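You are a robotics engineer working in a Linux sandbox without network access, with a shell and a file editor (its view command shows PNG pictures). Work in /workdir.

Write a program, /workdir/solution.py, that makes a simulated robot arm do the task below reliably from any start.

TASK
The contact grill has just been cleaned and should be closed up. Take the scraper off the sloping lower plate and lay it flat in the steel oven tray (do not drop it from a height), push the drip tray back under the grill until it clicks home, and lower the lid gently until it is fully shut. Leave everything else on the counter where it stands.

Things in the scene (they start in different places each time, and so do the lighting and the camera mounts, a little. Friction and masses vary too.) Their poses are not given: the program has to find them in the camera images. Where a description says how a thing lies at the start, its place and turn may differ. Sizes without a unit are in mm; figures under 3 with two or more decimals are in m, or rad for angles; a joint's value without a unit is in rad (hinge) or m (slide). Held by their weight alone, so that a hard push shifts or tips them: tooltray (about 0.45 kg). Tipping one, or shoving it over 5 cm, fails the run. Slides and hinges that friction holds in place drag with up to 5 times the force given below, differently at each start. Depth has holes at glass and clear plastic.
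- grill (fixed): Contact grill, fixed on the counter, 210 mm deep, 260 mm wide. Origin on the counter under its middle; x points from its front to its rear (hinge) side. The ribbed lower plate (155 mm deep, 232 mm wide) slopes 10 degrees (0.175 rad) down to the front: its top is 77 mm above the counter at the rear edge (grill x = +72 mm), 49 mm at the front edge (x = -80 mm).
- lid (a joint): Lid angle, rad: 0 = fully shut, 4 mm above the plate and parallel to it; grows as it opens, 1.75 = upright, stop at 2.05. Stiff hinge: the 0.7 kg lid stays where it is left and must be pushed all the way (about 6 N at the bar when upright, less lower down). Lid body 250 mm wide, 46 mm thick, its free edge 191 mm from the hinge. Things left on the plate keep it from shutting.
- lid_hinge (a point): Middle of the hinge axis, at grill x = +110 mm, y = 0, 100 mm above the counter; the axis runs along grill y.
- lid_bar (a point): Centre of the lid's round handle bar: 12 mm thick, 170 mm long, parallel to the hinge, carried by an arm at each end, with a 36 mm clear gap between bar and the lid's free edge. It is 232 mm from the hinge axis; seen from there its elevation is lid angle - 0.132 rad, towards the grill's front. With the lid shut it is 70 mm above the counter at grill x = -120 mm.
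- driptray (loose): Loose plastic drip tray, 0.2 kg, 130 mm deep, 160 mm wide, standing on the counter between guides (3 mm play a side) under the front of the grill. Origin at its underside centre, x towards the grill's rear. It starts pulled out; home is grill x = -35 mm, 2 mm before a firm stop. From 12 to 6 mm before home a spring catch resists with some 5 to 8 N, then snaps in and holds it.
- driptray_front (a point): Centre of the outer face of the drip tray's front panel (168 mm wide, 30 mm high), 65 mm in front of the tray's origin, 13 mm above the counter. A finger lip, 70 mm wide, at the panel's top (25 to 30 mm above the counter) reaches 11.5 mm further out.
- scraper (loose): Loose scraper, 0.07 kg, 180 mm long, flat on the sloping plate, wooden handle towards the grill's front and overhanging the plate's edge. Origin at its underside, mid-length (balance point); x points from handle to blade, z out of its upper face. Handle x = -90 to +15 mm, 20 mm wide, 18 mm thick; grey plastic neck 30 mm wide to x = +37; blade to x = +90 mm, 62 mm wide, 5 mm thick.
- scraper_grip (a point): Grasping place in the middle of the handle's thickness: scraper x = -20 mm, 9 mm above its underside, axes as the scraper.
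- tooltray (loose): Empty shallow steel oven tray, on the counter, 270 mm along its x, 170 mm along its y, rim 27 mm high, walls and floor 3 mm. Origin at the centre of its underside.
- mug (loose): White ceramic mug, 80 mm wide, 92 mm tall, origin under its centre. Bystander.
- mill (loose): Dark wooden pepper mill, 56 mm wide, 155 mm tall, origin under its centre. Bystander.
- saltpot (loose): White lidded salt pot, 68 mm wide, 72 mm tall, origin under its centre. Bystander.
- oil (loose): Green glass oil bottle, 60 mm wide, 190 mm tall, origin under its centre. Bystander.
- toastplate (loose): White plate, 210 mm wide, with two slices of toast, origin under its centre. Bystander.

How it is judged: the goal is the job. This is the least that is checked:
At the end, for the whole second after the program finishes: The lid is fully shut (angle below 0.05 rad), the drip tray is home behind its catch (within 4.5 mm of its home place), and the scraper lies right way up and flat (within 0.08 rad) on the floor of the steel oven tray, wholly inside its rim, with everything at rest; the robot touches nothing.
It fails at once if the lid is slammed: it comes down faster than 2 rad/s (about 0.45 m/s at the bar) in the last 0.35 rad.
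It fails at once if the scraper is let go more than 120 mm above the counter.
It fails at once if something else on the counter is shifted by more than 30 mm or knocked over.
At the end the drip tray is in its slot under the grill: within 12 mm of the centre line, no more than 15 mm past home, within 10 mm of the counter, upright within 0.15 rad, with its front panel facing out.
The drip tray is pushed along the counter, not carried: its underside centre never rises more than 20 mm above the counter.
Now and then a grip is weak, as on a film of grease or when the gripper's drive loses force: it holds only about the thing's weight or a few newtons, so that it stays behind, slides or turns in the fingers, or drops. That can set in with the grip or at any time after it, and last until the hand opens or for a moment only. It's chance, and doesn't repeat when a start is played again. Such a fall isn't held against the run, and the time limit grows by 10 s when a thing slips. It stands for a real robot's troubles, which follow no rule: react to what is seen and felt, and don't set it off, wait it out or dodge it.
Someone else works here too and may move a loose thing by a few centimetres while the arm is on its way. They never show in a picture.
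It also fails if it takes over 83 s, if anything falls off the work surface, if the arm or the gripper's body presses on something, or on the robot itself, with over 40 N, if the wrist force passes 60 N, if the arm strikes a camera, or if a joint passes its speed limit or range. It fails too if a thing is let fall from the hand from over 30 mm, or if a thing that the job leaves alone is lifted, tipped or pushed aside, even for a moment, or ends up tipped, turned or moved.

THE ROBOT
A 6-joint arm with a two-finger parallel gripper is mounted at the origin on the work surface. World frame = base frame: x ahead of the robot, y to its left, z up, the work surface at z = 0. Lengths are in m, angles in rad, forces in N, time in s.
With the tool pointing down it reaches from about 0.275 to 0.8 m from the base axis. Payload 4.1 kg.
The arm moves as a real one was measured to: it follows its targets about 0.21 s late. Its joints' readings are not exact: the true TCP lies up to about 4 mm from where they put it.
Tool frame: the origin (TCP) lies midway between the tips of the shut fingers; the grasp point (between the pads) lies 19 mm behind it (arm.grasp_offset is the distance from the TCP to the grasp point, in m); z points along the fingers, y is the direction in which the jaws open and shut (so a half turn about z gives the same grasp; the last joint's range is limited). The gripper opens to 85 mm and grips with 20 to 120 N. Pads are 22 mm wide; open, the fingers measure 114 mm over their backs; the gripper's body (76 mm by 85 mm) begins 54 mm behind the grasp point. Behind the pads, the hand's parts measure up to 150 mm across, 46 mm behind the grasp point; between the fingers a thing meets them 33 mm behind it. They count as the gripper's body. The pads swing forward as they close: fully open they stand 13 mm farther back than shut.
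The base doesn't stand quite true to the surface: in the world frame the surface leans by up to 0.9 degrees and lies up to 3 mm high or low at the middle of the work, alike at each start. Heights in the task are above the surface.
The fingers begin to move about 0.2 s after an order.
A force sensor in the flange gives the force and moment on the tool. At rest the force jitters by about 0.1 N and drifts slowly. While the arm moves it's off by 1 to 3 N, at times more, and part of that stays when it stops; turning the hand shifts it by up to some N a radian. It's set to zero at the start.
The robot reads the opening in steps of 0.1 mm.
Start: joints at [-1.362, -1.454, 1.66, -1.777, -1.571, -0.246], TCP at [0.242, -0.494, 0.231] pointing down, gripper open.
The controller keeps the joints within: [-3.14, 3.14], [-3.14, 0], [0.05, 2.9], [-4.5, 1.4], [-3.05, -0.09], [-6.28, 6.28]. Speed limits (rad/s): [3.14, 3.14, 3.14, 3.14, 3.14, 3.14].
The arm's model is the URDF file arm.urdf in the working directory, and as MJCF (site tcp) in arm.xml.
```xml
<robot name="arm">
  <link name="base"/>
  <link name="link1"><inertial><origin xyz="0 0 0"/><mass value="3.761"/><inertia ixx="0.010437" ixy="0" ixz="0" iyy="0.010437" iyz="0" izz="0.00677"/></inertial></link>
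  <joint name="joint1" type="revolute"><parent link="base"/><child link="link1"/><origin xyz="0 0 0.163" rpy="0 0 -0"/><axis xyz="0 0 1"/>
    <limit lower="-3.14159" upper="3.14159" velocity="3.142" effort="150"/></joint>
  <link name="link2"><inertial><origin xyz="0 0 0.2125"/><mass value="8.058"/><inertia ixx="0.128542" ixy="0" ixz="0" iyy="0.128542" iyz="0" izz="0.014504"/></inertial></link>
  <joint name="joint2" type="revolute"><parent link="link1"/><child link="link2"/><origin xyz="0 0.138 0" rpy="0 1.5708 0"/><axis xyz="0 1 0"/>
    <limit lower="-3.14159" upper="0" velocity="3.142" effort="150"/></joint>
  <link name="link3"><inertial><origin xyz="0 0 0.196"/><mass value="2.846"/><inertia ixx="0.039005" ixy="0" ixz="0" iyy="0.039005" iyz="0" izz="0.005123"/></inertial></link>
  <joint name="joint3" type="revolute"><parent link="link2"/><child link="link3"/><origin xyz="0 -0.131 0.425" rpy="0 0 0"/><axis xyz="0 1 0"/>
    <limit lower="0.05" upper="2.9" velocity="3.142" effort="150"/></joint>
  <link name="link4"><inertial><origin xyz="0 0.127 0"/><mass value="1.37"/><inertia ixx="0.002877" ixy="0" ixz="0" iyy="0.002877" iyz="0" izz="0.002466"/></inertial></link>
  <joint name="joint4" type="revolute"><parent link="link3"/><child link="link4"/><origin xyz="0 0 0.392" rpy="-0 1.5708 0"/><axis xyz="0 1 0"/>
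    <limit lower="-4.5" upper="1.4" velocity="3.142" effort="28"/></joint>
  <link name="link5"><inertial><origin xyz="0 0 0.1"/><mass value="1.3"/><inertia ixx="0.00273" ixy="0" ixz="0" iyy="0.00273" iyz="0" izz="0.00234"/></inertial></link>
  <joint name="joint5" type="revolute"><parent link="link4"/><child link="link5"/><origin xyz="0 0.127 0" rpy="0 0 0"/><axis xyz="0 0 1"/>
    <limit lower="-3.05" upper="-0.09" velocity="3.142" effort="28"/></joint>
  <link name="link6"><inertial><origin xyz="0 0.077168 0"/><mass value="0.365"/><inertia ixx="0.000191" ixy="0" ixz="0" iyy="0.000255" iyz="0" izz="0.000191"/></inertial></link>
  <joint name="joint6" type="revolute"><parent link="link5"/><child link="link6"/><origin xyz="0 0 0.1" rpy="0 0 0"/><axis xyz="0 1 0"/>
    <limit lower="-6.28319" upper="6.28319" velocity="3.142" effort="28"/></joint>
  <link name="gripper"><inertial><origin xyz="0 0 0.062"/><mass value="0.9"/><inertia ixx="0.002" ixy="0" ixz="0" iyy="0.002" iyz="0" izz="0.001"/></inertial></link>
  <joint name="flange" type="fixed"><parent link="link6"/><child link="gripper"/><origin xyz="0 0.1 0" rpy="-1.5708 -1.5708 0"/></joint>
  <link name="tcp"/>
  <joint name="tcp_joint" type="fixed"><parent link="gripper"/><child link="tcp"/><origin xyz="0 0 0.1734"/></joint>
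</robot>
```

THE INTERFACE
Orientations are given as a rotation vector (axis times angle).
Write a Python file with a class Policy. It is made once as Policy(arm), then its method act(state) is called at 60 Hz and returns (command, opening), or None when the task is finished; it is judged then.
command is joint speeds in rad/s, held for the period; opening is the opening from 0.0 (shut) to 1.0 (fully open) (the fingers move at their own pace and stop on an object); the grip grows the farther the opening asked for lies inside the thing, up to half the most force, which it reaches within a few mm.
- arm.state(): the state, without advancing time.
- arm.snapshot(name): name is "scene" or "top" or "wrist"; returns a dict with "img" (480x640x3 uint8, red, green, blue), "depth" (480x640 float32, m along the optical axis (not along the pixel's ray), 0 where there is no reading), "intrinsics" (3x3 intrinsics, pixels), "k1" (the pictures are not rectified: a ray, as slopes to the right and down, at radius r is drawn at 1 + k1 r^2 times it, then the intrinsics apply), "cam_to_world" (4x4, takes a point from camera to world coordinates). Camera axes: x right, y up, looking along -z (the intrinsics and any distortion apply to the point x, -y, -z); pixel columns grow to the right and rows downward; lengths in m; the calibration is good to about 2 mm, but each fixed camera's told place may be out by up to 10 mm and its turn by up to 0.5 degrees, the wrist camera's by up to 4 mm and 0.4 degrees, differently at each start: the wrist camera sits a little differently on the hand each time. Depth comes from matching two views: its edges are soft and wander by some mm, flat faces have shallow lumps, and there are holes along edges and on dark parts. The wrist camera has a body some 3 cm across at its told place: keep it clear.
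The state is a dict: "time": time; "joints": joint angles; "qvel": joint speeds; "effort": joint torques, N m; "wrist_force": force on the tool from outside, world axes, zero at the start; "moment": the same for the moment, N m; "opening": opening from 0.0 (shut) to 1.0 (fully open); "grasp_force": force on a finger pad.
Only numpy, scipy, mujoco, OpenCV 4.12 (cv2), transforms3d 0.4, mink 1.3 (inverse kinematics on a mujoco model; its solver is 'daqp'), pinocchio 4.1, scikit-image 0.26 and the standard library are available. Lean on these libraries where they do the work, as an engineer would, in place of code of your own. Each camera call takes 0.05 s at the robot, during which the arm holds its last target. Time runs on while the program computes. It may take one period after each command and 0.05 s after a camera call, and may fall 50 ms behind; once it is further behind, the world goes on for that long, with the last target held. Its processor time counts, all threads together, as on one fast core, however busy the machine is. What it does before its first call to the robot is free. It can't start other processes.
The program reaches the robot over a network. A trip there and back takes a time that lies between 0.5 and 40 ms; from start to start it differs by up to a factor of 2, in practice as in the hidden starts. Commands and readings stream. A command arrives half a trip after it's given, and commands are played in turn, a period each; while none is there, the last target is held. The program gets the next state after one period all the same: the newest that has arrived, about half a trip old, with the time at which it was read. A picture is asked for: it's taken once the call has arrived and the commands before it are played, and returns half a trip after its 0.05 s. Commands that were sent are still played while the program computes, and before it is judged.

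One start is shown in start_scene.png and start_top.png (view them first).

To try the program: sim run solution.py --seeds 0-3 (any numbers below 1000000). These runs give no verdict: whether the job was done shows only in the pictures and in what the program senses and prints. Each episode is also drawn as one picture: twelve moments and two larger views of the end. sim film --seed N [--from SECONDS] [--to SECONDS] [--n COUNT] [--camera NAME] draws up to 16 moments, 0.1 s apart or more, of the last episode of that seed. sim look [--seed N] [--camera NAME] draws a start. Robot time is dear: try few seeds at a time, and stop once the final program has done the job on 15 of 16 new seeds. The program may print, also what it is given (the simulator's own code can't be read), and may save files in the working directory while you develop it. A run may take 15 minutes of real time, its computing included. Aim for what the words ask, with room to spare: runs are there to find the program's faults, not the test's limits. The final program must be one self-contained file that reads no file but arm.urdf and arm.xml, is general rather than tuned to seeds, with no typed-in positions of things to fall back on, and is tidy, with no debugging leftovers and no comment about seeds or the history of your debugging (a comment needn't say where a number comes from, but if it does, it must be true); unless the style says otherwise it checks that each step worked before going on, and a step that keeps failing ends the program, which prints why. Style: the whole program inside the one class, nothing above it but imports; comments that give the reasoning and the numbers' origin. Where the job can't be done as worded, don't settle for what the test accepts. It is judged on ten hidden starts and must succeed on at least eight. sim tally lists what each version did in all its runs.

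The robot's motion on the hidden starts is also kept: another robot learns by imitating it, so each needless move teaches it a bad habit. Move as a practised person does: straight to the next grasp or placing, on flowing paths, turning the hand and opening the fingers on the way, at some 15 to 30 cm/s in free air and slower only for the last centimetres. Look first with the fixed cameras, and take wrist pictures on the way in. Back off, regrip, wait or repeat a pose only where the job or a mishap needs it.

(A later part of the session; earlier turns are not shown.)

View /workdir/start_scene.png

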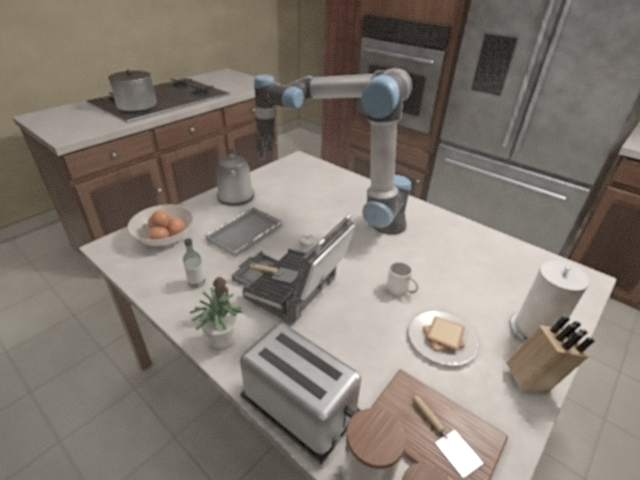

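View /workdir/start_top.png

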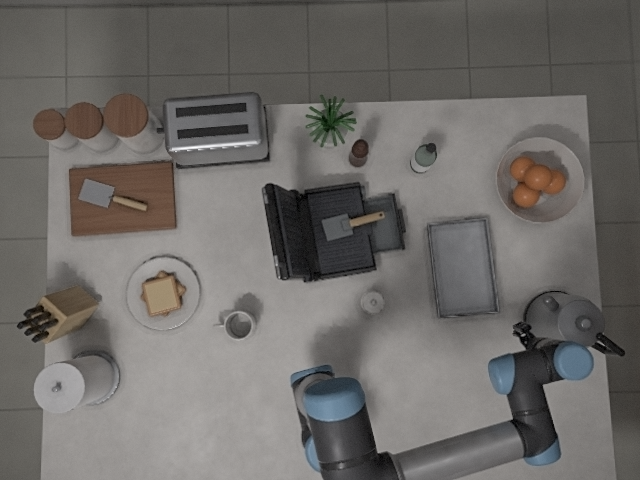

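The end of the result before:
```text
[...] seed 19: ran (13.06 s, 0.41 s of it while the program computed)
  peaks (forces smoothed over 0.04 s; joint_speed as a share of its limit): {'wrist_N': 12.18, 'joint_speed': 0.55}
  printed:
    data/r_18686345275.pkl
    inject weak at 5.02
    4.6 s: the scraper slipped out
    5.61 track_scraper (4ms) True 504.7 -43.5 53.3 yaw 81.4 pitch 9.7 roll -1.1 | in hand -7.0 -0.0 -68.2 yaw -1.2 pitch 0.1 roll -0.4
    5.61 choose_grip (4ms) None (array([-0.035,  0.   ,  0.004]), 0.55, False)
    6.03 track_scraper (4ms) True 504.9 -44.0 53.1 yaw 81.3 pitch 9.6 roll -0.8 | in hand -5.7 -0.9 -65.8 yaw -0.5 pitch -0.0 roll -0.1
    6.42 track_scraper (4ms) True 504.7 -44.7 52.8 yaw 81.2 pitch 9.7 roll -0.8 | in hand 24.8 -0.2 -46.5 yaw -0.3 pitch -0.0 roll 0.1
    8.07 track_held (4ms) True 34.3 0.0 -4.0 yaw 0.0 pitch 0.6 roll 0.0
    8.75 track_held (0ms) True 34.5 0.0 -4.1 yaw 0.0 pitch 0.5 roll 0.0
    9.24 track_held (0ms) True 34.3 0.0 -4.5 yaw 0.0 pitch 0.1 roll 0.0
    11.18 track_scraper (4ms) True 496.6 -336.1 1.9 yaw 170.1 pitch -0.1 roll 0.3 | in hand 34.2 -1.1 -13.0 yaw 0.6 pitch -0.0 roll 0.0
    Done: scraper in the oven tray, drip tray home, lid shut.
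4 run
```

```bash
cd /workdir; rm data/r_*; python mk.py q && sim run dbg.py --seeds 14,22,27,28,33,10 | grep -v drawn; python st.py
```

```bash
cd /workdir; sed -n 1,420p solution.py
```

```text
seed 14: ran (21.95 s, 0.23 s of it while the program computed)
  peaks (forces smoothed over 0.04 s; joint_speed as a share of its limit): {'wrist_N': 19.59, 'joint_speed': 0.34}
  printed:
    data/r_18744816900.pkl
    Done: scraper in the oven tray, drip tray home, lid shut.
seed 22: ran (24.35 s, 0.37 s of it while the program computed)
  peaks (forces smoothed over 0.04 s; joint_speed as a share of its limit): {'wrist_N': 20.07, 'joint_speed': 0.38}
  printed:
    data/r_18744655562.pkl
    5.4 s: the scraper slipped out
    Done: scraper in the oven tray, drip tray home, lid shut.
seed 27: ran (21.34 s, 0.61 s of it while the program computed)
  peaks (forces smoothed over 0.04 s; joint_speed as a share of its limit): {'wrist_N': 20.8, 'joint_speed': 0.54}; upsets: ['tooltray was moved 32 mm at 2.2 s']
  printed:
    data/r_18744844912.pkl
    Done: scraper in the oven tray, drip tray home, lid shut.
seed 28: ran (21.33 s, 0.45 s of it while the program computed)
  peaks (forces smoothed over 0.04 s; joint_speed as a share of its limit): {'wrist_N': 21.24, 'joint_speed': 0.46}
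  printed:
    data/r_18744677389.pkl
    Done: scraper in the oven tray, drip tray home, lid shut.
seed 33: ran (20.44 s, 0.22 s of it while the program computed)
  peaks (forces smoothed over 0.04 s; joint_speed as a share of its limit): {'wrist_N': 19.43, 'joint_speed': 0.54}; upsets: ['tooltray was moved 18 mm at 5.3 s']
  printed:
    data/r_18781342880.pkl
    Done: scraper in the oven tray, drip tray home, lid shut.
seed 10: ran (18.95 s, 0.12 s of it while the program computed)
  peaks (forces smoothed over 0.04 s; joint_speed as a share of its limit): {'wrist_N': 20.04, 'joint_speed': 0.46}
  printed:
    data/r_18781591193.pkl
    Done: scraper in the oven tray, drip tray home, lid shut.
6 run
18744655562 clear 14 lid 1.782 touch 1.763 stop 0.014 F0 12.5 gf 4.3/1.3 u 170 T 3.7 creep 0.2 q5 -2.23 -1.35 q6 -2.05 0.94 q3 1.07
18744677389 clear 12 lid 1.734 touch 1.705 stop 0.012 F0 9.6 gf 3.6/0.8 u 170 T 3.7 creep 0.2 q5 -2.28 -1.32 q6 -1.61 1.71 q3 1.03
18744816900 clear 14 lid 1.726 touch 1.706 stop -0.000 F0 11.6 gf 4.0/0.9 u 170 T 3.9 creep 0.5 q5 -2.22 -1.35 q6 -2.16 1.02 q3 1.24
18744844912 clear 23 lid 1.910 touch 1.899 stop 0.002 F0 14.0 gf 4.5/1.2 u 171 T 4.1 creep 0.4 q5 -2.26 -1.32 q6 -1.77 1.54 q3 0.96
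18781342880 clear 23 lid 1.966 touch 1.933 stop 0.001 F0 8.5 gf 4.0/0.9 u 171 T 4.2 creep 0.4 q5 -2.25 -1.33 q6 -1.92 1.08 q3 0.8
18781591193 clear 9 lid 1.686 touch 1.662 stop 0.016 F0 12.7 gf 4.2/1.2 u 170 T 3.6 creep 0.2 q5 -2.11 -1.32 q6 -1.77 1.12 q3 0.94
```

```text
from types import SimpleNamespace

import cv2
import mink
import mujoco
import numpy as np
from scipy import ndimage, optimize, spatial, stats
from scipy.spatial.transform import Rotation


class Policy:
    """Closes up a contact grill: scraper into the oven tray, drip tray home, lid down.

    The job is one generator that advances by one control period per `yield`.
    A frame is a 4x4 matrix (thing to world). A hand pose is the vector
    (x, y, z, yaw, tilt about world x, tilt about world y), so that moves can
    overlap and add up to one flowing path. Units: m, rad, N, s.
    """

    DT = 1 / 60
    LAG = 0.22          # measured: 0.10 s of dead time, then a 0.12 s first-order lag
    RAMP = 0.35         # time a move takes to gain or lose its speed
    FAST = 0.27         # free air
    TURN = 1.5          # rad/s of the hand; the joints may do 3.14
    CREEP = 0.02        # where something hard may be in the way: at most some 45 N before the arm halts
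    ROOM = 0.025        # distance from bystanders that counts as ample
    FLIGHT = 0.09       # the carried scraper's height over the tray's floor: above the 72 mm salt pot
    TRIES = 4

    # From the task's description.
    SLOPE = 0.175
    HINGE = np.array([0.110, 0.0, 0.100])
    BAR_RADIUS = 0.232
    LIP_HOME = -0.1115  # grill x of the lip's edge at home: -35 - 65 - 11.5 mm
    HANDLE_TOP = 0.018

    # The 46 mm lid's two faces, from the hinge along the lid's normal. The stated sizes put
    # its back at 34 mm; the wrist camera and the fingertips both find it 2 mm lower.
    LID_FACES = (-0.014, 0.032)
    PRESS_RADIUS = 0.163  # far out for leverage, yet short of the lid's rounded edge

    # Near the balance point, for little torque on the 22 mm pads, which still stay 12 mm
    # from the neck. The fingertips stay 4 mm above the scraper's underside.
    GRIP = np.array([-0.008, 0.0, 0.004])
    AJAR = 0.55         # 47 mm: 13 mm to spare on each side of the handle

    def __init__(self, arm):
        cv2.setNumThreads(1)  # all threads' time counts, and the arrays are small
        self.arm = arm
        self.model = mujoco.MjModel.from_xml_path("arm.xml")
        self.solver = mink.Configuration(self.model)
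        self.reading = mink.Configuration(self.model)
        self.task = mink.FrameTask("tcp", "site", position_cost=1.0, orientation_cost=0.3)
        self.limits = [mink.ConfigurationLimit(self.model)]
        self.rays = {}
        self.camera_mount = None
        self.moves = []
        self.forces = []
        self.clock = 0.0
        self.opening = 1.0
        self.grip, self.ajar = self.GRIP, self.AJAR
        self.wary = False  # set once the scraper has come to lie somewhere unplanned
        self.job = None

    def act(self, state):
        self.state = state
        self.hand = self.forward(state["joints"])
        self.forces = self.forces[-29:] + [np.array(state["wrist_force"])]
        if self.job is None:
            self.target = np.array(state["joints"], float)
            self.goal = np.r_[self.hand[:3, 3], self.heading(self.hand), 0.0, 0.0]
            self.heading_sent = self.goal[3]
            self.job = self.work()
        try:
            next(self.job)
        except StopIteration:
            return None
        except RuntimeError as why:
            print("Giving up:", why)
            return None
        self.clock += self.DT
        return self.joint_speeds(), self.opening

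    # ------------------------------------------------------------------ the job

    def work(self):
        yield from self.insist(self.survey)
        yield from self.stow_scraper()
        yield from self.push_drip_tray()
        yield from self.shut_lid()
        print("Done: scraper in the oven tray, drip tray home, lid shut.")

    def survey(self):
        """Rough places of everything from the top camera, which may be 25 mm out."""
        self.look()  # tells where the wrist camera sits on the hand
        view = self.look("top")
        counter = self.fit_counter(view.points)
        points = self.local(counter, view.points)
        # The arm's reach, with a margin for the things' own size.
        near = (np.hypot(points[:, 0], points[:, 1]) < 0.95) & (points[:, 0] > 0.15) & (points[:, 2] > -0.03)
        points, wood = points[near], view.wood[near]
        self.grill = counter @ self.find_grill(points)
        self.tray = counter @ self.find_tray(points)

        points = self.local(self.grill, self.world(counter, points))
        x, y, z = points.T
        self.lid_angle = self.fit_lid(points)
        # Things that stand taller than the carried scraper flies, the grill's lid apart.
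        self.tall = self.world(self.grill, points[(z > 0.09) & (z < 0.25) & ((abs(y) > 0.14) | (x < -0.15))][::6])
        # Only wood over the plate counts: there is a look-alike on the cutting board.
        handle = points[wood & (abs(x + 0.06) < 0.13) & (abs(y) < 0.115) & (z > 0.03) & (z < 0.11), :2]
        if len(handle) < 40:
            raise RuntimeError("no scraper handle to be seen on the grill")
        along = np.linalg.svd(handle - handle.mean(0), full_matrices=False)[2][0]
        along *= np.sign(along[0])
        x, y = handle.mean(0) + 0.0375 * along
        self.scraper = self.grill @ self.frame(
            [x, y, self.plate_height(x)], [*along, 0], [-np.sin(self.SLOPE), 0, np.cos(self.SLOPE)])

    def insist(self, sighting):
        """Run a sighting that the job cannot do without; if it fails, pause and look again."""
        for _ in range(self.TRIES - 1):
            try:
                return sighting()
            except RuntimeError as trouble:
                self.report(trouble)
                yield from self.wait(0.4)
        return sighting()

    def report(self, trouble):
        print(f"{self.state['time']:.1f} s: {trouble}")

    # ------------------------------------------------------------------ the scraper

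    def stow_scraper(self):
        """Each step returns what went wrong, or None. After a mishap the work starts over."""
        yield from self.come_to_grill()
        for _ in range(self.TRIES):
            trouble = (yield from self.pick()) or (yield from self.carry()) or (yield from self.lay_down())
            if not trouble:
                return
            self.report(trouble)
            yield from self.find_scraper_again()
            if self.scraper_is_stowed():
                return
        raise RuntimeError(f"could not put the scraper into the oven tray: {trouble}")

    def over_grip(self, height, back=0.0):
        """Hand square to the scraper, the camera on the handle's side and so away from the lid."""
        up = self.at_most_tilted(self.scraper[:3, 2], 0.5)
        spot = self.world(self.scraper, self.grip - [back, 0, 0]) + height * up
        return self.unwound(self.pose(spot, -self.scraper[:3, 0], up))

    def come_to_grill(self):
        yield from self.go(self.over_grip(0.125, back=0.025))
        yield from self.go(self.over_grip(0.075), 0.2)
        yield from self.insist(self.refine_grill)

    def pick(self):
        """Come down on the handle, looking all the way, since someone may move it meanwhile."""
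        self.opening = self.ajar
        self.picked_at = self.scraper[:3, 3]
        for _ in range(self.TRIES):
            for height, speed in ((0.04, 0.15), (0.014, 0.08)):
                aim = self.over_grip(height)
                yield from self.go(aim, speed)
                if not self.track_scraper(self.look()):
                    self.halt()
                    return "lost sight of the scraper"
                if np.linalg.norm(self.over_grip(height)[:3] - aim[:3]) > 0.007:
                    self.halt()  # the fingertips are still above the handle: line up afresh
                    yield from self.go(self.over_grip(0.045), 0.12)
                    yield from self.wait(0.15)
                    break
            else:
                break
        else:
            return "the scraper will not keep still"
        blocked = self.feeler(self.scraper[:3, 2], 8)
        if (yield from self.touch(self.over_grip(0), self.CREEP if self.wary else 0.06, blocked, settle=0.25)):
            return "the fingers landed on something"
        self.opening = 0.0  # the fingers start 0.2 s later, just as the arm arrives
        yield from self.wait(1.0, lambda: self.state["grasp_force"] > 15)
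        if not self.holding():
            return "the fingers missed the handle"
        self.held = np.linalg.inv(self.hand) @ self.scraper
        return None

    def holding(self):
        return 0.014 < self.state["opening"] * 0.085 < 0.029  # the handle is 20 mm wide

    def over_tray(self, height, droop_left=1.0):
        """Hand pose that holds the scraper's lowest end `height` over its place in the tray.

        If the scraper has turned in the fingers the hand leans to level it, by 0.35 rad at
        most. The droop that is left goes as `droop_left` goes to 0: the scraper then pivots
        on its low end, as one lays down a stick.
        """
        laid = self.tray @ self.frame([0, 0, 0.003 + height], [self.blade_end, 0, 0])
        hand = laid @ np.linalg.inv(self.held)
        pose = self.pose(hand[:3, 3], hand[:3, 0], self.at_most_tilted(-hand[:3, 2], 0.35))
        droop = droop_left * np.arcsin(-(self.rotation(pose) @ self.held[:3, 0]) @ self.tray[:3, 2])
        low_end = np.array([0.09 * np.sign(droop), 0, 0])
        pose[:3] = self.world(laid, low_end + Rotation.from_euler("y", droop).apply(self.local(laid, pose[:3]) - low_end))
        return pose

    def carry(self):
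        """Take the scraper over the tray, low, so that a slip is no long fall."""
        lifted = self.goal + [0, 0, 0.045, 0, 0, 0]
        lifted[2] = max(lifted[2], self.grill[2, 3] + self.FLIGHT + 0.01)
        # The scraper fits only lengthwise. The lid needs a second quarter turn the same way, so
        # neither way is shorter in all: take the one that unwinds the last joint, if it swings clear.
        options = []
        for self.blade_end in (1, -1):
            end = self.over_tray(self.FLIGHT)
            room = self.clearance(np.vstack([np.linspace(lifted, end, 10), self.over_tray(0)]), with_scraper=True)
            options.append((min(room, self.ROOM), -abs(self.last_joint(end)), self.blade_end))
        self.blade_end = max(options)[2]

        def slipped():
            if self.holding():
                self.scraper = self.hand @ self.held
            return not self.holding()

        # From an unplanned place it rises right clear before it swings.
        if (yield from self.go(lifted, 0.16, slipped)) or (yield from self.wait(0.25 * self.wary, slipped)):
            return "the scraper slipped out"
        # Each picture shows where the tray is by now, and how the scraper sits in the fingers.
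        for share, height, speed in ((0.4, self.FLIGHT, self.FAST), (1, self.FLIGHT, self.FAST), (1, 0.03, 0.14)):
            aim = self.over_tray(height)
            waypoint = self.goal + share * (aim - self.goal)
            waypoint[2] = aim[2]
            if (yield from self.go(waypoint, speed, slipped)):
                return "the scraper slipped out"
            view = self.look()
            tray_seen = self.track_tray(view)
            if not self.track_held(view) and self.state["grasp_force"] < 0.1:
                return "the scraper is no longer in the hand"
        if not tray_seen:
            self.halt()
            yield from self.go(self.over_tray(self.FLIGHT), 0.15)
            yield from self.insist(self.sight_tray)
        if np.linalg.norm((self.over_tray(0.03) - self.goal)[:3]) > 0.012:
            self.halt()  # still above the rim: line up afresh
            if (yield from self.go(self.over_tray(0.04), 0.15, slipped)):
                return "the scraper slipped out"
        return None

    def lay_down(self):
        """Lower the scraper until the tray is felt, let go, and check it on the way up."""
        for _ in range(self.TRIES):
            if (yield from self.lower()):
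                break
            self.report("the scraper met something above the tray's floor")
            yield from self.go(self.over_tray(self.FLIGHT), 0.15)
            yield from self.wait(0.3)
            yield from self.insist(self.sight_tray)
        else:
            raise RuntimeError("something is in the way in the oven tray")
        self.scraper = self.hand @ self.held
        self.opening = self.ajar
        yield from self.wait(0.5, lambda: self.state["grasp_force"] < 1)
        yield from self.go(self.goal + [0, 0, 0.065, 0, 0, 0], 0.18)
        view = self.look()
        self.track_tray(view)
        if self.track_scraper(view) and self.scraper_is_stowed():
            return None
        return "the scraper does not lie flat in the tray"

    def lower(self):
        """Down to the tray's floor. False if the scraper is still in the hand and too high to let go."""
        flat = self.over_tray(0, droop_left=0)
        blocked = self.feeler(self.tray[:3, 2], 16)

        def low():
            return self.hand[2, 3] < flat[2] + 0.008

        def landed():
            # A drooping scraper takes a steady 6 N or so to pivot; the landing is a rise on top of that.
            return blocked() or not self.holding() or (low() and self.force_rise() @ self.tray[:3, 2] > 3)

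        path = [(self.over_tray(0.006), self.CREEP if self.wary else 0.08, 0)]
        if np.linalg.norm(self.over_tray(0) - flat) > 0.004:
            path += [(self.over_tray(0.005, left), 0.05, 0) for left in (0.7, 0.35, 0.0)]
        for pose, speed, settle in path + [(self.over_tray(-0.008, droop_left=0), 0.011, 0.3)]:
            if (yield from self.touch(pose, speed, landed, settle)):
                break
        return low() or not self.holding()

    def scraper_is_stowed(self):
        """Its corners are inside the walls and nearer to the floor than to the rim."""
        outline = [[-0.09, -0.01, 0], [-0.09, 0.01, 0], [0.09, -0.031, 0], [0.09, 0.031, 0]]
        corners = self.local(self.tray, self.world(self.scraper, outline))
        return bool((abs(corners) < [0.135, 0.085, 0.012]).all())

    def find_scraper_again(self):
        """Look down on where the scraper was last known, then from higher up, then on its way there."""
        self.opening = self.ajar
        last = self.scraper[:3, 3]
        attitude = self.pose(last, self.hand[:3, 0], -self.hand[:3, 2])[3:]
        # 0.23 m is above the oil bottle, so the hand may turn there to see what it hides.
        for spot, height, turn in ((last, 0.125, 0), (last, 0.23, 0), (self.picked_at, 0.23, 0),
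                                   (last, 0.23, 1.5), (last, 0.23, -1.5)):
            above = np.r_[spot[:2], self.grill[2, 3] + height, attitude + [turn, 0, 0]]
            yield from self.go(self.unwound(above), 0.2)
            self.opening = 1.0
            yield from self.wait(0.5)
            view = self.look()
            self.scraper = self.frame(spot, self.scraper[:3, 0] * [1, 1, 0])
            if self.track_scraper(view, reach=0.25, whole=True):
                break
        else:
            raise RuntimeError("the scraper is nowhere to be seen")
        self.track_tray(view)
        self.choose_grip(view)

    def choose_grip(self, view):
        """The grip nearest to the usual one that leaves the fingers room among the things around."""
        points = self.local(self.scraper, view.points[~view.wood])
        x, y, z = points[(abs(points) < 0.12).all(1) & (points[:, 2] > 0.001)].T
        options = []
        for along in (self.GRIP[0], -0.02, -0.032, -0.044, -0.056, -0.068):
            for ajar in (self.AJAR, 0.4):
                for tip in (self.GRIP[2], 0.008):
                    # The hand's outline: pads, the fingers' backs, then links and body.
                    wide = ajar * 0.0425 + np.interp(z - tip, [0.006, 0.008, 0.035, 0.06], [0.010, 0.017, 0.017, 0.06])
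                    deep = np.interp(z - tip, [0.035, 0.06], [0.014, 0.04])
                    hits = np.sum((z > tip - 0.001) & (abs(x - along) < deep) & (abs(y) < wide) & (abs(y) > 0.014))
                    options.append((max(hits, 8), len(options), np.array([along, 0, tip]), ajar))
        _, choice, self.grip, self.ajar = min(options)
        # Lying as it should on the plate, it is no more of a risk than at first.
        x, _, z = self.local(self.grill, self.scraper[:3, 3])
        self.wary = bool(choice > 0 or x < -0.08 or abs(z - self.plate_height(x)) > 0.004)

    # ------------------------------------------------------------------ the drip tray

    def push_drip_tray(self):
        """Push on the lip with the back of the shut fingers, through the catch to the firm stop."""
        side = np.sign(self.rotation(self.goal)[:, 0] @ self.grill[:3, 1])  # the camera's side
        inwards = self.grill[:3, 0]

        def at(x, z):
            return self.pose(self.world(self.grill, [x, 0, z]), side * self.grill[:3, 1],
                             self.grill[:3, :3] @ [0, -side * np.sin(lean), np.cos(lean)])

        # Leaning the hand swings the camera away from a bottle beside the grill.
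        options = []
        for lean in (0.0, 0.15, 0.3):
            room = self.clearance([at(x, 0.012) for x in np.linspace(self.lip - 0.02, self.LIP_HOME, 4)])
            options.append((min(room, self.ROOM), -lean))
        lean = -max(options)[1]

        self.opening = 0.0
        for _ in range(self.TRIES):
            for height, speed in ((0.07, self.FAST), (0.038, 0.1)):
                yield from self.go(at(self.lip - self.standoff(), height), speed)
                view = self.look()
                self.track_tray(view)
                self.track_lip(view)
            standoff = self.standoff()
            x = self.lip - standoff
            if np.linalg.norm((at(x, 0.038) - self.goal)[:3]) > 0.006:
                self.halt()  # still above lip and rim: line up afresh
                yield from self.go(at(x, 0.045), 0.12)
                yield from self.wait(0.15)
            # The fingers are 14 mm thick at the tips and 29 mm from 10 mm up. Where the oven
            # tray stands too near for their full thickness, only the tips go down.
            z = self.lip_top - (0.018 if standoff > 0.019 else 0.008)
            if standoff < 0:
                yield from self.touch(at(x, z), 0.01, self.feeler(self.grill[:3, 2], 3), settle=0.3)
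                yield from self.go(self.goal + np.r_[0.025 * inwards - 0.0002 * self.grill[:3, 2], 0, 0, 0], 0.05)
                yield from self.wait(0.2)
            elif not (yield from self.touch(at(x, z), 0.09 if standoff > 0.019 else self.CREEP,
                                            self.feeler(self.grill[:3, 2], 12), settle=0.12)):
                # The catch takes up to 8 N, so 14 N is the stop. The fast part ends 10 mm short of it.
                stopped = self.feeler(-inwards, 14)
                if not (yield from self.touch(at(self.LIP_HOME - 0.022, z), 0.1, stopped)):
                    yield from self.touch(at(self.LIP_HOME, z), 0.018, stopped, settle=0.3)
                self.goal[:3] -= 0.004 * inwards  # let go of the lip before rising
            yield from self.go(self.goal + np.r_[self.grill[:3, :3] @ [-0.008, 0, 0.075], 0, 0, 0], 0.2)
            # A tray that has not snapped in stands 6 mm or more out.
            if self.track_lip(self.look()) and self.lip_out < 0.002:
                return
            self.report(f"the drip tray is still {1000 * self.lip_out:.0f} mm out")
        raise RuntimeError("the drip tray does not go home")

    def standoff(self):
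        """How far before the lip the fingers go down: 22 mm, or midway to the oven tray.

        With no room even for the fingertips it is negative: they then press on top of the
        lip and drag the tray in a little first.
        """
        ahead = np.arange(0, 0.045, 0.001)
        strip = np.stack(np.broadcast_arrays(self.lip - ahead[:, None], [-0.013, 0.013], 0), -1)
        x, y, _ = self.local(self.tray, self.world(self.grill, strip)).T
        gap = ahead[(self.off_rim(x, y) < 0.0015).any(0)].min(initial=0.044)
        return gap / 2 if gap > 0.02 else -0.008

    # ------------------------------------------------------------------ the lid

    def lid_axes(self, angle):
        """In the grill's frame: along the lid towards its free edge, and out of its back."""
        c, s = np.cos(angle - self.SLOPE), np.sin(angle - self.SLOPE)
        return np.array([-c, 0 * c, s]).T, np.array([s, 0 * c, c]).T

    def on_lid(self, angle, radius, gap=0.0):
        """Hand pose with the fingertips' front edge `gap` off the lid's back, `radius` from the hinge.

        The fingers meet the open lid at 28 degrees, which keeps the hand off the bar, and the
        shut one at 85, which keeps the wrist above the things in front of the grill. To spare
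        reach, `self.swing` turns the hand about the lid's normal and moves it along the lid.
        """
        along, out = self.lid_axes(angle)
        slant = np.radians(np.interp(angle, [0, 2.05], [85, 28]))
        swing = self.swing * np.interp(angle, [0.3, 1.9], [0, 1])
        wristwards = along * np.cos(swing) + [0, np.sin(swing), 0]
        up = wristwards * np.cos(slant) + out * np.sin(slant)
        rear = out * np.cos(slant) - wristwards * np.sin(slant)
        spot = self.HINGE + [0, 0.08 * self.swing, 0] + radius * along + (self.LID_FACES[1] + gap) * out + 0.011 * rear
        return self.pose(self.world(self.grill, spot), self.grill[:3, :3] @ rear, self.grill[:3, :3] @ up)
```

```bash
cd /workdir; cat >> st.py <<'E'
    D=np.minimum(np.hypot((u-.191).clip(0),(abs(w-.009)-.023).clip(0)),np.hypot(u-.232,w-.01)-.006);i,p=np.unravel_index(D.argmin(),D.shape)
    print('    worst',H[p]*1e3,'u,w %.0f %.0f'%(u[i,p]*1e3,w[i,p]*1e3),ph[j[i]],'| before stroke: hand %.0f cam %.0f'%(D[:-20,:-4].min()*1e3,D[:-20,-4:].min()*1e3))
E
python st.py | grep worst; sed -n '420,$p' solution.py
```

```text
    worst [ 38. -60. -73.] u,w 244 -6 shut_lid | before stroke: hand 14 cam 75
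    worst [ 38. -60. -73.] u,w 244 -3 shut_lid | before stroke: hand 12 cam 72
    worst [ 38. -60. -73.] u,w 246 -4 shut_lid | before stroke: hand 14 cam 63
    worst [11. -7.  0.] u,w 261 8 shut_lid | before stroke: hand 23 cam 78
    worst [-11.   7.   0.] u,w 251 32 stroke_lid | before stroke: hand 24 cam 75
    worst [ 38. -60. -73.] u,w 242 -1 shut_lid | before stroke: hand 9 cam 59
        return self.pose(self.world(self.grill, spot), self.grill[:3, :3] @ rear, self.grill[:3, :3] @ up)

    def shut_lid(self):
        """Reach over the bar and stroke the lid shut with the fingertips: there is no grip to lose."""
        # Behind the lid of a far grill the arm would be straight, its forearm just over the bar.
        towards_base = np.sign(self.local(self.grill, np.zeros(3))[1])
        for self.swing in towards_base * np.arange(0, 1.01, 0.2):
            if self.elbow_bend(self.on_lid(self.lid_angle, 0.215, gap=0.034)) > 0.8:
                break
        start, behind = self.goal.copy(), self.unwound(self.on_lid(self.lid_angle, self.PRESS_RADIUS))
        for radius, gap, share in ((0.268, -0.050, 0.6), (0.268, 0.045, 0.85), (0.215, 0.066, 1.0)):
            along, out = self.lid_axes(self.lid_angle)
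            spot = self.world(self.grill, self.HINGE + [0, 0.08 * self.swing, 0] + radius * along + gap * out)
            yield from self.go(np.r_[spot, (start + share * (behind - start))[3:]])
            if share == 0.85:
                yield from self.insist(self.sight_lid)
        for _ in range(self.TRIES):
            felt = yield from self.stroke_lid()
            yield from self.go(self.on_lid(felt, self.PRESS_RADIUS, gap=0.05), 0.15)
            yield from self.wait(0.55)
            yield from self.insist(self.sight_lid)
            if self.lid_angle < 0.03 and felt < 0.06:
                return
            self.report(f"the lid is still open by {self.lid_angle:.2f} rad")
        raise RuntimeError("the lid does not shut")

    def stroke_lid(self):
        """Follow the lid's arc until its stop is felt. Returns the angle there."""
        angle, radius, rate = self.lid_angle + 0.09, self.PRESS_RADIUS, 0.0
        yield from self.go(self.on_lid(angle, radius), 0.2)
        rest = self.force(12)
        while angle > -0.07:
            along, out = (self.grill[:3, :3] @ axis for axis in self.lid_axes(angle + rate * self.LAG))
            push = rest - self.force(6)
            press = -push @ out
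            # The hinge's drag is steady, so the stop shows as a quick rise.
            rise = self.force_rise() @ out
            if np.linalg.norm(push) > 52 or (angle < 0.06 and angle < self.lid_angle - 0.02 and rise > 5):
                break
            # The stop is some 18 N/mm stiff and the arm heeds a halt 0.1 s late. The harder the
            # hinge drags, the less force there is to spare, and the slower the last millimetres.
            cruise, creep = np.interp(press, [18, 30], [0.8, 0.45]), np.interp(press, [14, 30], [0.05, 0.018])
            rate = min(rate + 1.5 * self.DT, cruise, max(creep, 3.5 * cruise * (angle - 0.005)))
            angle -= rate * self.DT
            # Rubbing towards the hinge would work against the push, so the tips drift outwards,
            # and they give way to any rubbing beyond the sensor's 5 N of drift.
            rubbing = push @ along - 0.2 * press
            radius += (0.004 * rate - 0.00015 * (rubbing - np.clip(rubbing, -5, 5))) * self.DT
            radius = np.clip(radius, self.PRESS_RADIUS - 0.01, self.PRESS_RADIUS + 0.012)
            self.goal = self.on_lid(angle, radius)
            yield
        self.halt()
        self.goal[:3] += 0.001 * out
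        return angle + rate * self.LAG

    # ------------------------------------------------------------------ motion

    def go(self, pose, speed=FAST, stop=None):
        """Straight move. Returns as it begins to brake, so that the next move blends in.

        If `stop()` comes true on the way it brakes there and returns True.
        """
        start, step = self.clock, pose - self.goal
        duration = max(np.linalg.norm(step[:3]) / speed, np.linalg.norm(step[3:]) / self.TURN, self.DT)
        self.moves.append((start, duration, step))
        self.goal = pose.copy()
        if not (yield from self.wait(duration, stop)):
            return False
        done = max(self.clock - start, 1e-6) / duration
        self.moves[-1] = (start, done * duration, done * step)
        self.goal -= (1 - done) * step
        return True

    def touch(self, pose, speed, felt, settle=0.0):
        """A move that halts at once, and returns True, on contact up to `settle` after its end."""
        contact = (yield from self.go(pose, speed, felt)) or (yield from self.wait(settle, felt))
        if contact:
            self.halt()
        return contact

    def wait(self, duration, stop=None):
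        for _ in range(round(duration / self.DT)):
            if stop is not None and stop():
                return True
            yield
        return False

    def halt(self):
        """Set the target back to where the hand is, or the arm would run on for its lag."""
        self.moves = []
        self.goal[3] = self.heading_sent
        self.goal = self.pose(self.hand[:3, 3], self.hand[:3, 0], -self.hand[:3, 2])

    def feeler(self, direction, newtons):
        """A test for new force along `direction`. The sensor's zero wanders, so it is taken now."""
        rest = self.force(12)
        return lambda: (self.force() - rest) @ direction > newtons

    def joint_speeds(self):
        def ramped(t):  # distance covered at unit speed, gained along half a cosine wave
            if t >= self.RAMP:
                return t - self.RAMP / 2
            return max(t, 0) / 2 - self.RAMP / (2 * np.pi) * np.sin(np.pi * max(t, 0) / self.RAMP)

        self.moves = [move for move in self.moves if self.clock < move[0] + move[1] + self.RAMP]
        pose = self.goal.copy()
        for start, duration, step in self.moves:
            t = self.clock - start
            pose -= step * (1 - (ramped(t) - ramped(t - duration)) / duration)
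        self.heading_sent = pose[3]
        speeds = (self.inverse(pose, rounds=2, damping=1e-6) - self.target) / self.DT
        speeds /= max(1.0, abs(speeds).max() / 2.4)
        self.target += speeds * self.DT
        return speeds

    def inverse(self, pose, rounds, damping):
        """Joint angles for a hand pose, found from the present target on."""
        self.task.set_target(mink.SE3.from_rotation_and_translation(mink.SO3.from_matrix(self.rotation(pose)), pose[:3]))
        self.solver.update(self.target)
        for _ in range(rounds):
            rate = mink.solve_ik(self.solver, [self.task], self.DT, "daqp", damping=damping, limits=self.limits)
            self.solver.integrate_inplace(rate, self.DT)
        return self.solver.q

    def elbow_bend(self, pose):
        return self.inverse(pose, rounds=15, damping=0.01)[2]

    def force(self, samples=3):
        return np.mean(self.forces[-samples:], axis=0)

    def force_rise(self):
        """The force now less that of 0.3 to 0.5 s ago."""
        return self.force() - np.mean(self.forces[:12], axis=0)

    def clearance(self, poses, with_scraper=False):
        """Least distance from hand (as balls) to the tall things (as posts) over some poses."""
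        balls = [[0.079, 0.02, -0.141, 0.02], [0, 0.04, -0.08, 0.04], [0, -0.04, -0.08, 0.04], [0, 0, -0.14, 0.045]]
        if with_scraper:
            balls += [[0.07, 0, 0, 0.012], [-0.06, 0, 0, 0.033], [-0.09, 0, 0, 0.035]]
        balls = np.array(balls)
        centres = np.stack([pose[:3] + balls[:, :3] @ self.rotation(pose).T for pose in poses])
        posts = self.tall[np.linalg.norm(self.tall[:, :2] - centres[..., :2].mean((0, 1)), axis=1) < 0.4]
        apart = centres[:, :, None] - posts
        apart[..., 2] = apart[..., 2].clip(0, None)
        return (np.linalg.norm(apart, axis=-1) - balls[:, 3:]).min(initial=1.0)

    # ------------------------------------------------------------------ geometry

    def forward(self, joints):
        self.reading.update(np.asarray(joints, float))
        return self.reading.get_transform_frame_to_world("tcp", "site").as_matrix()

    @staticmethod
    def frame(origin, x_axis, z_axis=(0, 0, 1)):
        z = np.array(z_axis) / np.linalg.norm(z_axis)
        y = np.cross(z, x_axis)
        y /= np.linalg.norm(y)
        return np.vstack([np.column_stack([np.cross(y, z), y, z, origin]), [0, 0, 0, 1]])

    @staticmethod
    def world(frame, points):
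        points = np.asarray(points)
        if points.dtype == np.float32 and points.size > 3:  # clouds: OpenCV is the quicker
            return cv2.transform(points[:, None], frame[:3])[:, 0]
        return points @ frame[:3, :3].T + frame[:3, 3]

    def local(self, frame, points):
        return self.world(np.linalg.inv(frame), points)

    @staticmethod
    def heading(frame):
        return np.arctan2(frame[1, 0], frame[0, 0])

    @staticmethod
    def rotation(pose):
        return (Rotation.from_rotvec([pose[4], pose[5], 0]) * Rotation.from_euler("xz", [np.pi, pose[3]])).as_matrix()

    def pose(self, spot, camera_side, up):
        """Hand pose with the TCP at `spot`, the wrist towards `up` and tool x towards `camera_side`."""
        tilt = np.array([-up[1], up[0], 0]) * np.arccos(min(up[2], 1.0)) / max(np.hypot(up[0], up[1]), 1e-9)
        side = Rotation.from_rotvec(-tilt).apply(camera_side)
        turn = (np.arctan2(side[1], side[0]) - self.goal[3] + np.pi) % (2 * np.pi) - np.pi
        return np.r_[spot, self.goal[3] + turn, tilt[:2]]

    def last_joint(self, pose):
        """Roughly the last joint's angle at a pose: it makes up for the yaw and the base's turn."""
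        base_turn = np.arctan2(pose[1], pose[0]) - np.arctan2(self.hand[1, 3], self.hand[0, 3])
        return self.target[5] - (pose[3] - self.heading_sent) + base_turn

    def unwound(self, pose):
        """The same pose, reached by turning the other way if the last joint (+-6.28) might run out."""
        angle = self.last_joint(pose)
        return pose + [0, 0, 0, 2 * np.pi * np.sign(angle) * (abs(angle) > 5.3), 0, 0]

    @staticmethod
    def at_most_tilted(up, limit):
        tilt = min(np.arccos(np.clip(up[2], -1, 1)), limit)
        return np.r_[np.sin(tilt) * up[:2] / max(np.hypot(up[0], up[1]), 1e-9), np.cos(tilt)]

    def plate_height(self, x):
        return 0.049 + (x + 0.080) * np.tan(self.SLOPE)

    # ------------------------------------------------------------------ vision

    def look(self, camera="wrist"):
        """One picture as world points, each with the number of its wood-coloured blob (or 0)."""
        shot = self.arm.snapshot(camera)
        stride = 2 if camera == "wrist" else 1
        if camera not in self.rays:
            pixels = cv2.merge(np.meshgrid(*(np.arange(0, n, stride, dtype=np.float32) for n in (640, 480))))
            slopes = cv2.undistortPoints(pixels.reshape(-1, 1, 2), np.array(shot["intrinsics"]), np.array([shot["k1"], 0, 0, 0]))
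            self.rays[camera] = cv2.transform(slopes, np.array([[1.0, 0, 0], [0, -1, 0], [0, 0, -1]]))[:, 0]
        depth = np.ascontiguousarray(shot["depth"][::stride, ::stride], np.float32)
        hsv = cv2.cvtColor(np.ascontiguousarray(shot["img"][::stride, ::stride]), cv2.COLOR_RGB2HSV)
        # The handle is a pale orange; counter, grill, trays and hand have next to no colour.
        wood = cv2.inRange(hsv, (8, 55, 50), (28, 190, 255))
        camera_frame = np.array(shot["cam_to_world"])
        points = self.world(camera_frame, self.rays[camera] * depth.reshape(-1, 1))
        valid = depth > 0
        hand = None
        if camera == "wrist":
            # Soft depth edges leave points hanging in the air: drop those on steps of over 12 mm.
            valid &= cv2.dilate(depth, None) - cv2.erode(np.where(valid, depth, np.float32(9)), None) < 0.012
            if self.camera_mount is None:  # the first picture is taken at rest
                self.camera_mount = np.linalg.inv(self.hand) @ camera_frame
            hand = camera_frame @ np.linalg.inv(self.camera_mount)
            # Drop the hand itself, whose shiny pads also mirror the wood.
            x, y, z = self.local(hand, points).T.reshape(3, *depth.shape)
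            x, y = abs(x), abs(y)
            fingers = (z < 0.003) & (x < 0.018) & (y > self.state["opening"] * 0.0425 - 0.005)
            valid &= ~((fingers | ((z < -0.04) & (x < np.where(z < -0.06, 0.045, 0.025)))) & (y < 0.085))
            wood[~valid] = 0
        blobs = cv2.connectedComponents(wood)[1][valid]
        return SimpleNamespace(points=points[valid.ravel()], blobs=blobs, wood=blobs > 0, hand=hand)

    def fit_plane(self, points, guess, tolerances):
        """Coefficients of z = a x + b y + c, through the points ever nearer to it."""
        design = np.c_[points[:, :2], np.ones(len(points))]
        for tolerance in tolerances:
            near = abs(points[:, 2] - design @ guess) < tolerance
            if near.sum() < 30:
                return None
            guess = np.linalg.lstsq(design[near], points[near, 2], rcond=None)[0]
        return guess

    def fit_counter(self, points, tolerances=(0.02, 0.012, 0.008)):
        points = points[::23]
        points = points[abs(points[:, 2]) < 0.04]
        plane = self.fit_plane(points, [0, 0, np.median(points[:, 2])], tolerances)
        if plane is None:
            raise RuntimeError("the counter is not in view")
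        return self.frame([0, 0, plane[2]], [1, 0, 0], [-plane[0], -plane[1], 1])

    @staticmethod
    def height_map(points, cell, ceiling):
        """Mean height per cell, holes filled from the nearest cell; and the first cell's place."""
        corner = points[:, :2].min(0)
        index = np.round((points[:, :2] - corner) / cell).astype(int)
        shape = index.max(0) + 1
        flat = index[:, 0] * shape[1] + index[:, 1]
        count = np.bincount(flat, minlength=shape.prod()).reshape(shape)
        total = np.bincount(flat, points[:, 2].clip(-0.01, ceiling), shape.prod()).reshape(shape)
        nearest = tuple(ndimage.distance_transform_edt(count == 0, return_distances=False, return_indices=True))
        return np.float32(total[nearest] / count[nearest]), corner

    def best_match(self, score, corner, cell, radius, angles):
        """Slide and turn a template over a map. `score(x, y)` gets the template's own coordinates."""
        half = round(radius / cell)
        grid = (np.mgrid[-half:half + 1, -half:half + 1] * cell).astype(np.float32)
        found = []
        for angle in angles:
            c, s = np.float32([np.cos(angle), np.sin(angle)])
            scores = score(c * grid[0] + s * grid[1], c * grid[1] - s * grid[0])
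            index = np.unravel_index(scores.argmax(), scores.shape)
            found.append((scores[index], *(corner + (np.array(index) + half) * cell), angle))
        value, x, y, angle = max(found)
        return value, self.frame([x, y, 0], [np.cos(angle), np.sin(angle), 0])

    def find_grill(self, points):
        """Match the heights of a sloping plate with a lid behind it and bare counter around it."""
        def score(x, y):
            body = (x > -0.085) & (abs(y) < 0.13)
            model = body * np.where(x < 0.098, np.minimum(self.plate_height(x), 0.07), 0.11)
            used = (x > -0.125) & (x < np.where(abs(y) < 0.12, 0.115, 0.06)) & (abs(y) < 0.155)
            return -cv2.matchTemplate(heights, model.astype(np.float32), cv2.TM_SQDIFF,
                                      mask=used.astype(np.float32)) / used.sum()

        grill = np.eye(4)
        for cell, angles in ((0.012, np.arange(0, 360, 12)), (0.005, np.arange(-8, 9, 2))):
            heights, corner = self.height_map(points, cell, 0.11)
            value, step = self.best_match(score, corner, cell, 0.19, np.radians(angles))
            grill = grill @ step
            points = self.local(step, points)
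            points = points[(abs(points[:, 0]) < 0.22) & (abs(points[:, 1]) < 0.22)]
        if value < -0.02 ** 2:  # over 20 mm rms off
            raise RuntimeError("no open grill to be seen")
        return grill

    @staticmethod
    def off_rim(x, y):
        """Distance outside the middle of the oven tray's 3 mm walls, in the tray's frame."""
        return np.maximum(abs(x) - 0.1335, abs(y) - 0.0835)

    def find_tray(self, points):
        """Match a thin, low rim of the tray's size around an empty floor."""
        heights, corner = self.height_map(points, 0.007, 0.06)
        # The top-hat keeps ridges under 35 mm wide and so drops the cutting board, which has
        # much the same outline. From afar the 3 mm walls show only some 10 mm high.
        ridges = cv2.morphologyEx(heights, cv2.MORPH_TOPHAT, np.ones((5, 5), np.uint8))
        walls = np.where(heights < 0.035, (ridges / 0.012).clip(0, 1), np.float32(0))
        clutter = np.float32(heights > 0.012)

        def score(x, y):
            off = self.off_rim(x, y)
            rim, floor = np.exp(-(off / 0.005) ** 2), np.float32(off < -0.015)
            return (cv2.matchTemplate(walls, rim / rim.sum(), cv2.TM_CCORR)
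                    - cv2.matchTemplate(walls + clutter, floor / floor.sum(), cv2.TM_CCORR))

        value, tray = self.best_match(score, corner, 0.007, 0.168, np.radians(np.arange(0, 180, 4)))
        if value < 0.33:  # in trials the tray scored over 0.45, anything else under 0.27
            raise RuntimeError("no oven tray to be seen")
        return tray

    def sight_tray(self):
        if not self.track_tray(self.look()):
            raise RuntimeError("the oven tray is not under the hand")

    def track_tray(self, view):
        """Fit the oven tray's frame to its rim; what the view leaves open stays. False if not seen."""
        points = self.local(self.tray, view.points[::2])
        x, y, z = points.T
        floor = z[(abs(x) < 0.11) & (abs(y) < 0.06) & (z < 0.012)]
        if len(floor) < 200:
            return False
        level = np.median(floor) - 0.003
        near = abs(self.off_rim(x, y)) < 0.07
        rim = points[near & (abs(z - level - 0.026) < 0.005)]
        # Neither the drip tray, the scraper's handle nor the side of anything taller is the rim.
        x, y, _ = self.local(self.grill, self.world(self.tray, rim)).T
        rim = rim[(x < self.lip - 0.006) | (abs(y) > 0.095)]
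        others = points[near & ((z - level > 0.036) | view.wood[::2])]
        if len(others) and len(rim):
            rim = rim[np.isinf(spatial.KDTree(others[::4, :2]).query(rim[:, :2], distance_upper_bound=0.012)[0])]
        if len(rim) < 60:
            return False
        rim = rim[::len(rim) // 250 + 1].astype(float)

        def misfit(shift):
            c, s, x, y = np.cos(shift[2]), np.sin(shift[2]), rim[:, 0] - shift[0], rim[:, 1] - shift[1]
            return np.r_[self.off_rim(c * x + s * y, c * y - s * x), shift * [0.3, 0.3, 0.05]]

        shift = np.zeros(3)
        for scale in (0.02, 0.003):
            shift = optimize.least_squares(misfit, shift, loss="cauchy", f_scale=scale, x_scale=[1, 1, 8], max_nfev=10).x
        if np.mean(abs(misfit(shift)) < 0.005) < 0.75:
            return False
        self.tray = self.tray @ self.frame([*shift[:2], level], [np.cos(shift[2]), np.sin(shift[2]), 0])
        return True

    def refine_grill(self):
        """The grill's frame from the wrist camera, which shares the arm's own errors."""
        view = self.look()
        counter = self.fit_counter(view.points, (0.008, 0.004, 0.002))

        def on_counter(frame, shift=0.0):
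            origin = self.world(counter, self.local(counter, frame[:3, 3] + shift) * [1, 1, 0])
            return self.frame(origin, frame[:3, 0], counter[:3, 2])

        grill = on_counter(self.grill)
        x, y, z = self.local(grill, view.points).T
        points = view.points[(abs(x) < 0.14) & (abs(y) < 0.17) & (abs(z - 0.065) < 0.03) & ~view.wood]
        for band in (0.035, 0.012, 0.007):
            # Sideways from the two cheeks, which the pictures show 9 mm over the plate at y = +-122 mm.
            x, y, z = self.local(grill, points).T
            over = z - self.plate_height(x)
            level = np.median(over[(abs(x) < 0.05) & (abs(y) < 0.1)])
            cheek = (abs(over - level - 0.0105) < 0.004) & (abs(abs(y) - 0.122) < band) & (abs(x + 0.02) < 0.06)
            offsets = [np.median(y[cheek & (side * y > 0)]) - side * 0.122
                       for side in (-1, 1) if np.sum(cheek & (side * y > 0)) > 25]
            if not offsets:
                raise RuntimeError("the grill's sides are not in view")
            y = y - np.mean(offsets)
            # Lengthwise and turn from the plate's front edge (x = -80 mm), beside the spout in its middle.
            plate = (abs(z - 0.0505) < 0.0055) & (x < 0)
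            strips = [(middle, x[plate & (abs(y - middle) < 0.005)])
                      for middle in np.outer([-1, 1], np.arange(0.035, 0.11, 0.01)).ravel()]
            edge = np.array([(middle, np.percentile(strip, 3)) for middle, strip in strips if len(strip) > 15])
            if len(edge) < 8:
                raise RuntimeError("the grill's plate is not in view")
            turn, front = stats.siegelslopes(edge[:, 1], edge[:, 0])
            grill = grill @ self.frame([front + 0.080, np.mean(offsets), 0], [1, -turn, 0])
        # What the top camera saw is out by the same shift.
        shift = grill[:3, 3] - self.grill[:3, 3]
        self.tall = self.tall + shift
        self.scraper[:3, 3] += shift
        self.grill, self.tray = grill, on_counter(self.tray, shift)
        self.track_scraper(view)
        if not self.track_lip(view):
            raise RuntimeError("the drip tray is not in view")

    def track_lip(self, view):
        """Update the drip tray's lip: its grill x, its height, its way from home. False if not seen."""
        x, y, z = self.local(self.grill, view.points).T
        ledge = (abs(y) < 0.032) & (abs(x + 0.175) < 0.08) & (abs(z - 0.030) < 0.007)
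        ledge[ledge] = self.off_rim(*self.local(self.tray, view.points[ledge]).T[:2]) > 0.01
        if ledge.sum() < 40:
            return False
        ledge &= abs(x - np.median(x[ledge])) < 0.015  # lip and panel together are some 17 mm deep
        self.lip_top = float(np.median(z[ledge]))
        self.lip = float(np.percentile(x[ledge & (z > self.lip_top - 0.003)], 3))
        # Measured against the plate's front edge in the same picture, the camera's own error drops out.
        edge = x[(abs(abs(y) - 0.07) < 0.035) & (abs(z - 0.0505) < 0.0055) & (abs(x + 0.075) < 0.025)]
        error = np.percentile(edge, 3) + 0.080 if len(edge) > 100 else 0.0
        self.lip_out = self.LIP_HOME - (self.lip - error)
        return True

    def track_scraper(self, view, reach=0.08, whole=False):
        """Update the scraper's frame from the top face of its handle. False if not seen.

        With `whole` the full handle must show, and which end is which is found anew.
        """
        expected = self.world(self.scraper, [-0.04, 0, self.HANDLE_TOP])
        points, blobs = view.points[view.wood].astype(float), view.blobs[view.wood]
        found = []
        for blob in np.flatnonzero(np.bincount(blobs, minlength=1) > 80):
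            wood = points[blobs == blob]
            middle = wood.mean(0)
            along = np.linalg.eigh(np.cov(wood.T))[1][:, 2]
            if np.linalg.norm(middle - expected) > reach or abs(along[2]) > 0.75:  # the mill stands upright
                continue
            along *= 1 if along @ self.scraper[:3, 0] > 0 else -1
            up = self.scraper[:3, 2] - along * (along @ self.scraper[:3, 2])
            face = self.frame(middle, along, up)
            length, width, _ = np.ptp(np.percentile(self.local(face, wood), [1, 99], axis=0), axis=0)
            if (0.092 if whole else 0.035) < length < 0.12 and width < 0.03:
                found.append((len(wood), blob, face))
        if not found:
            return False
        _, blob, face = max(found)
        for _ in range(3):
            wood = self.local(face, points[blobs == blob])
            top = wood[abs(wood[:, 2] - np.percentile(wood[:, 2], 65)) < 0.003]
            slope, start = np.polyfit(top[:, 0], top[:, 1:], 1)
            face = face @ self.frame([0, *start], [1, *slope], [-slope[1], 0, 1])
        if whole:
            # Just beyond one end lies the neck, which the pictures show 8 mm under the handle's top.
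            x, y, z = self.local(face, view.points[~view.wood]).T
            x = x - np.mean(np.percentile(self.local(face, points[blobs == blob])[:, 0], [1, 99]))
            neck = (abs(abs(x) - 0.064) < 0.008) & (abs(y) < 0.013) & (abs(z + 0.008) < 0.003)
            if np.sum(neck & (x < 0)) > 2 * np.sum(neck & (x > 0)) + 10:
                face = face @ np.diag([-1, -1, 1, 1])
            flush = (abs(abs(x) - 0.095) < 0.025) & (abs(y) < 0.025) & (abs(z) < 0.003)
            under = (abs(abs(x) - 0.095) < 0.025) & (abs(y) < 0.025) & (z < -0.003)
            if any(np.sum(flush & end) > 4 * np.sum(under & end) + 100 for end in (x > 0, x < 0)) and neck.sum() < 10:
                raise RuntimeError("the scraper has landed upside down")
        # The hand may hide the handle's other end, but not its butt.
        butt = np.percentile(self.local(face, points[blobs == blob])[:, 0], 0.5)
        self.scraper = face @ self.frame([butt + 0.090, 0, -self.HANDLE_TOP], [1, 0, 0])
        # The handle is too narrow to show the roll; the blade shows it when it is in view.
        x, y, z = self.local(self.scraper, view.points).T
        blade = (abs(x - 0.062) < 0.022) & (abs(y) < 0.026) & (abs(z - 0.005) < 0.008)
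        if min(np.sum(y[blade] > 0.015), np.sum(y[blade] < -0.015)) > 30:
            self.scraper = self.scraper @ self.frame([0, 0, 0], [1, 0, 0], [0, -np.polyfit(y[blade], z[blade], 1)[0], 1])
        return True

    def track_held(self, view):
        """Update how the scraper sits in the hand: flat pads let it only slide and droop.

        False if no handle is seen between the pads.
        """
        x, y, z = self.local(view.hand, view.points[view.wood]).T
        handle = (abs(y) < 0.015) & (abs(x - 0.02) < 0.085) & (abs(z) < 0.09)
        if handle.sum() < 80:
            return False
        x, z = x[handle], z[handle]
        some = slice(None, None, len(x) // 150 + 1)
        slope, top = stats.siegelslopes(z[some], x[some])
        if not -0.045 < top < 0.002:  # where its top face passes the fingers
            return False
        face = self.frame([0, 0, top], [-1, 0, -slope], [slope, 0, -1])
        butt = np.percentile(self.local(face, np.c_[x, 0 * x, z])[:, 0], 0.5)
        self.held = face @ self.frame([butt + 0.090, 0, -self.HANDLE_TOP], [1, 0, 0])
        return True

    def sight_lid(self):
        self.lid_angle = self.fit_lid(self.local(self.grill, self.look().points))

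    def fit_lid(self, points):
        """The lid angle that puts most points (in the grill's frame) on the lid or its bar."""
        points = points[(abs(points[:, 1]) < 0.075) & (points[:, 2] > 0.085)] - self.HINGE
        points = points[abs(np.hypot(points[:, 0], points[:, 2]) - 0.16) < 0.085]
        if len(points) < 50:
            raise RuntimeError("the lid is not in view")
        points = points[::len(points) // 250 + 1]
        angles = np.arange(-0.05, 2.15, 0.008)
        along, out = (np.einsum("ak,pk->ap", axes, points) for axes in self.lid_axes(angles))
        beyond, aside = along - 0.191, abs(out - np.mean(self.LID_FACES)) - 0.023
        body = np.hypot(beyond.clip(0), aside.clip(0)) - np.maximum(beyond, aside).clip(None, 0)
        bar = abs(np.hypot(along - self.BAR_RADIUS, out - 0.010) - 0.006)
        return angles[np.minimum(np.minimum(body, bar), 0.015).sum(1).argmin()]
```

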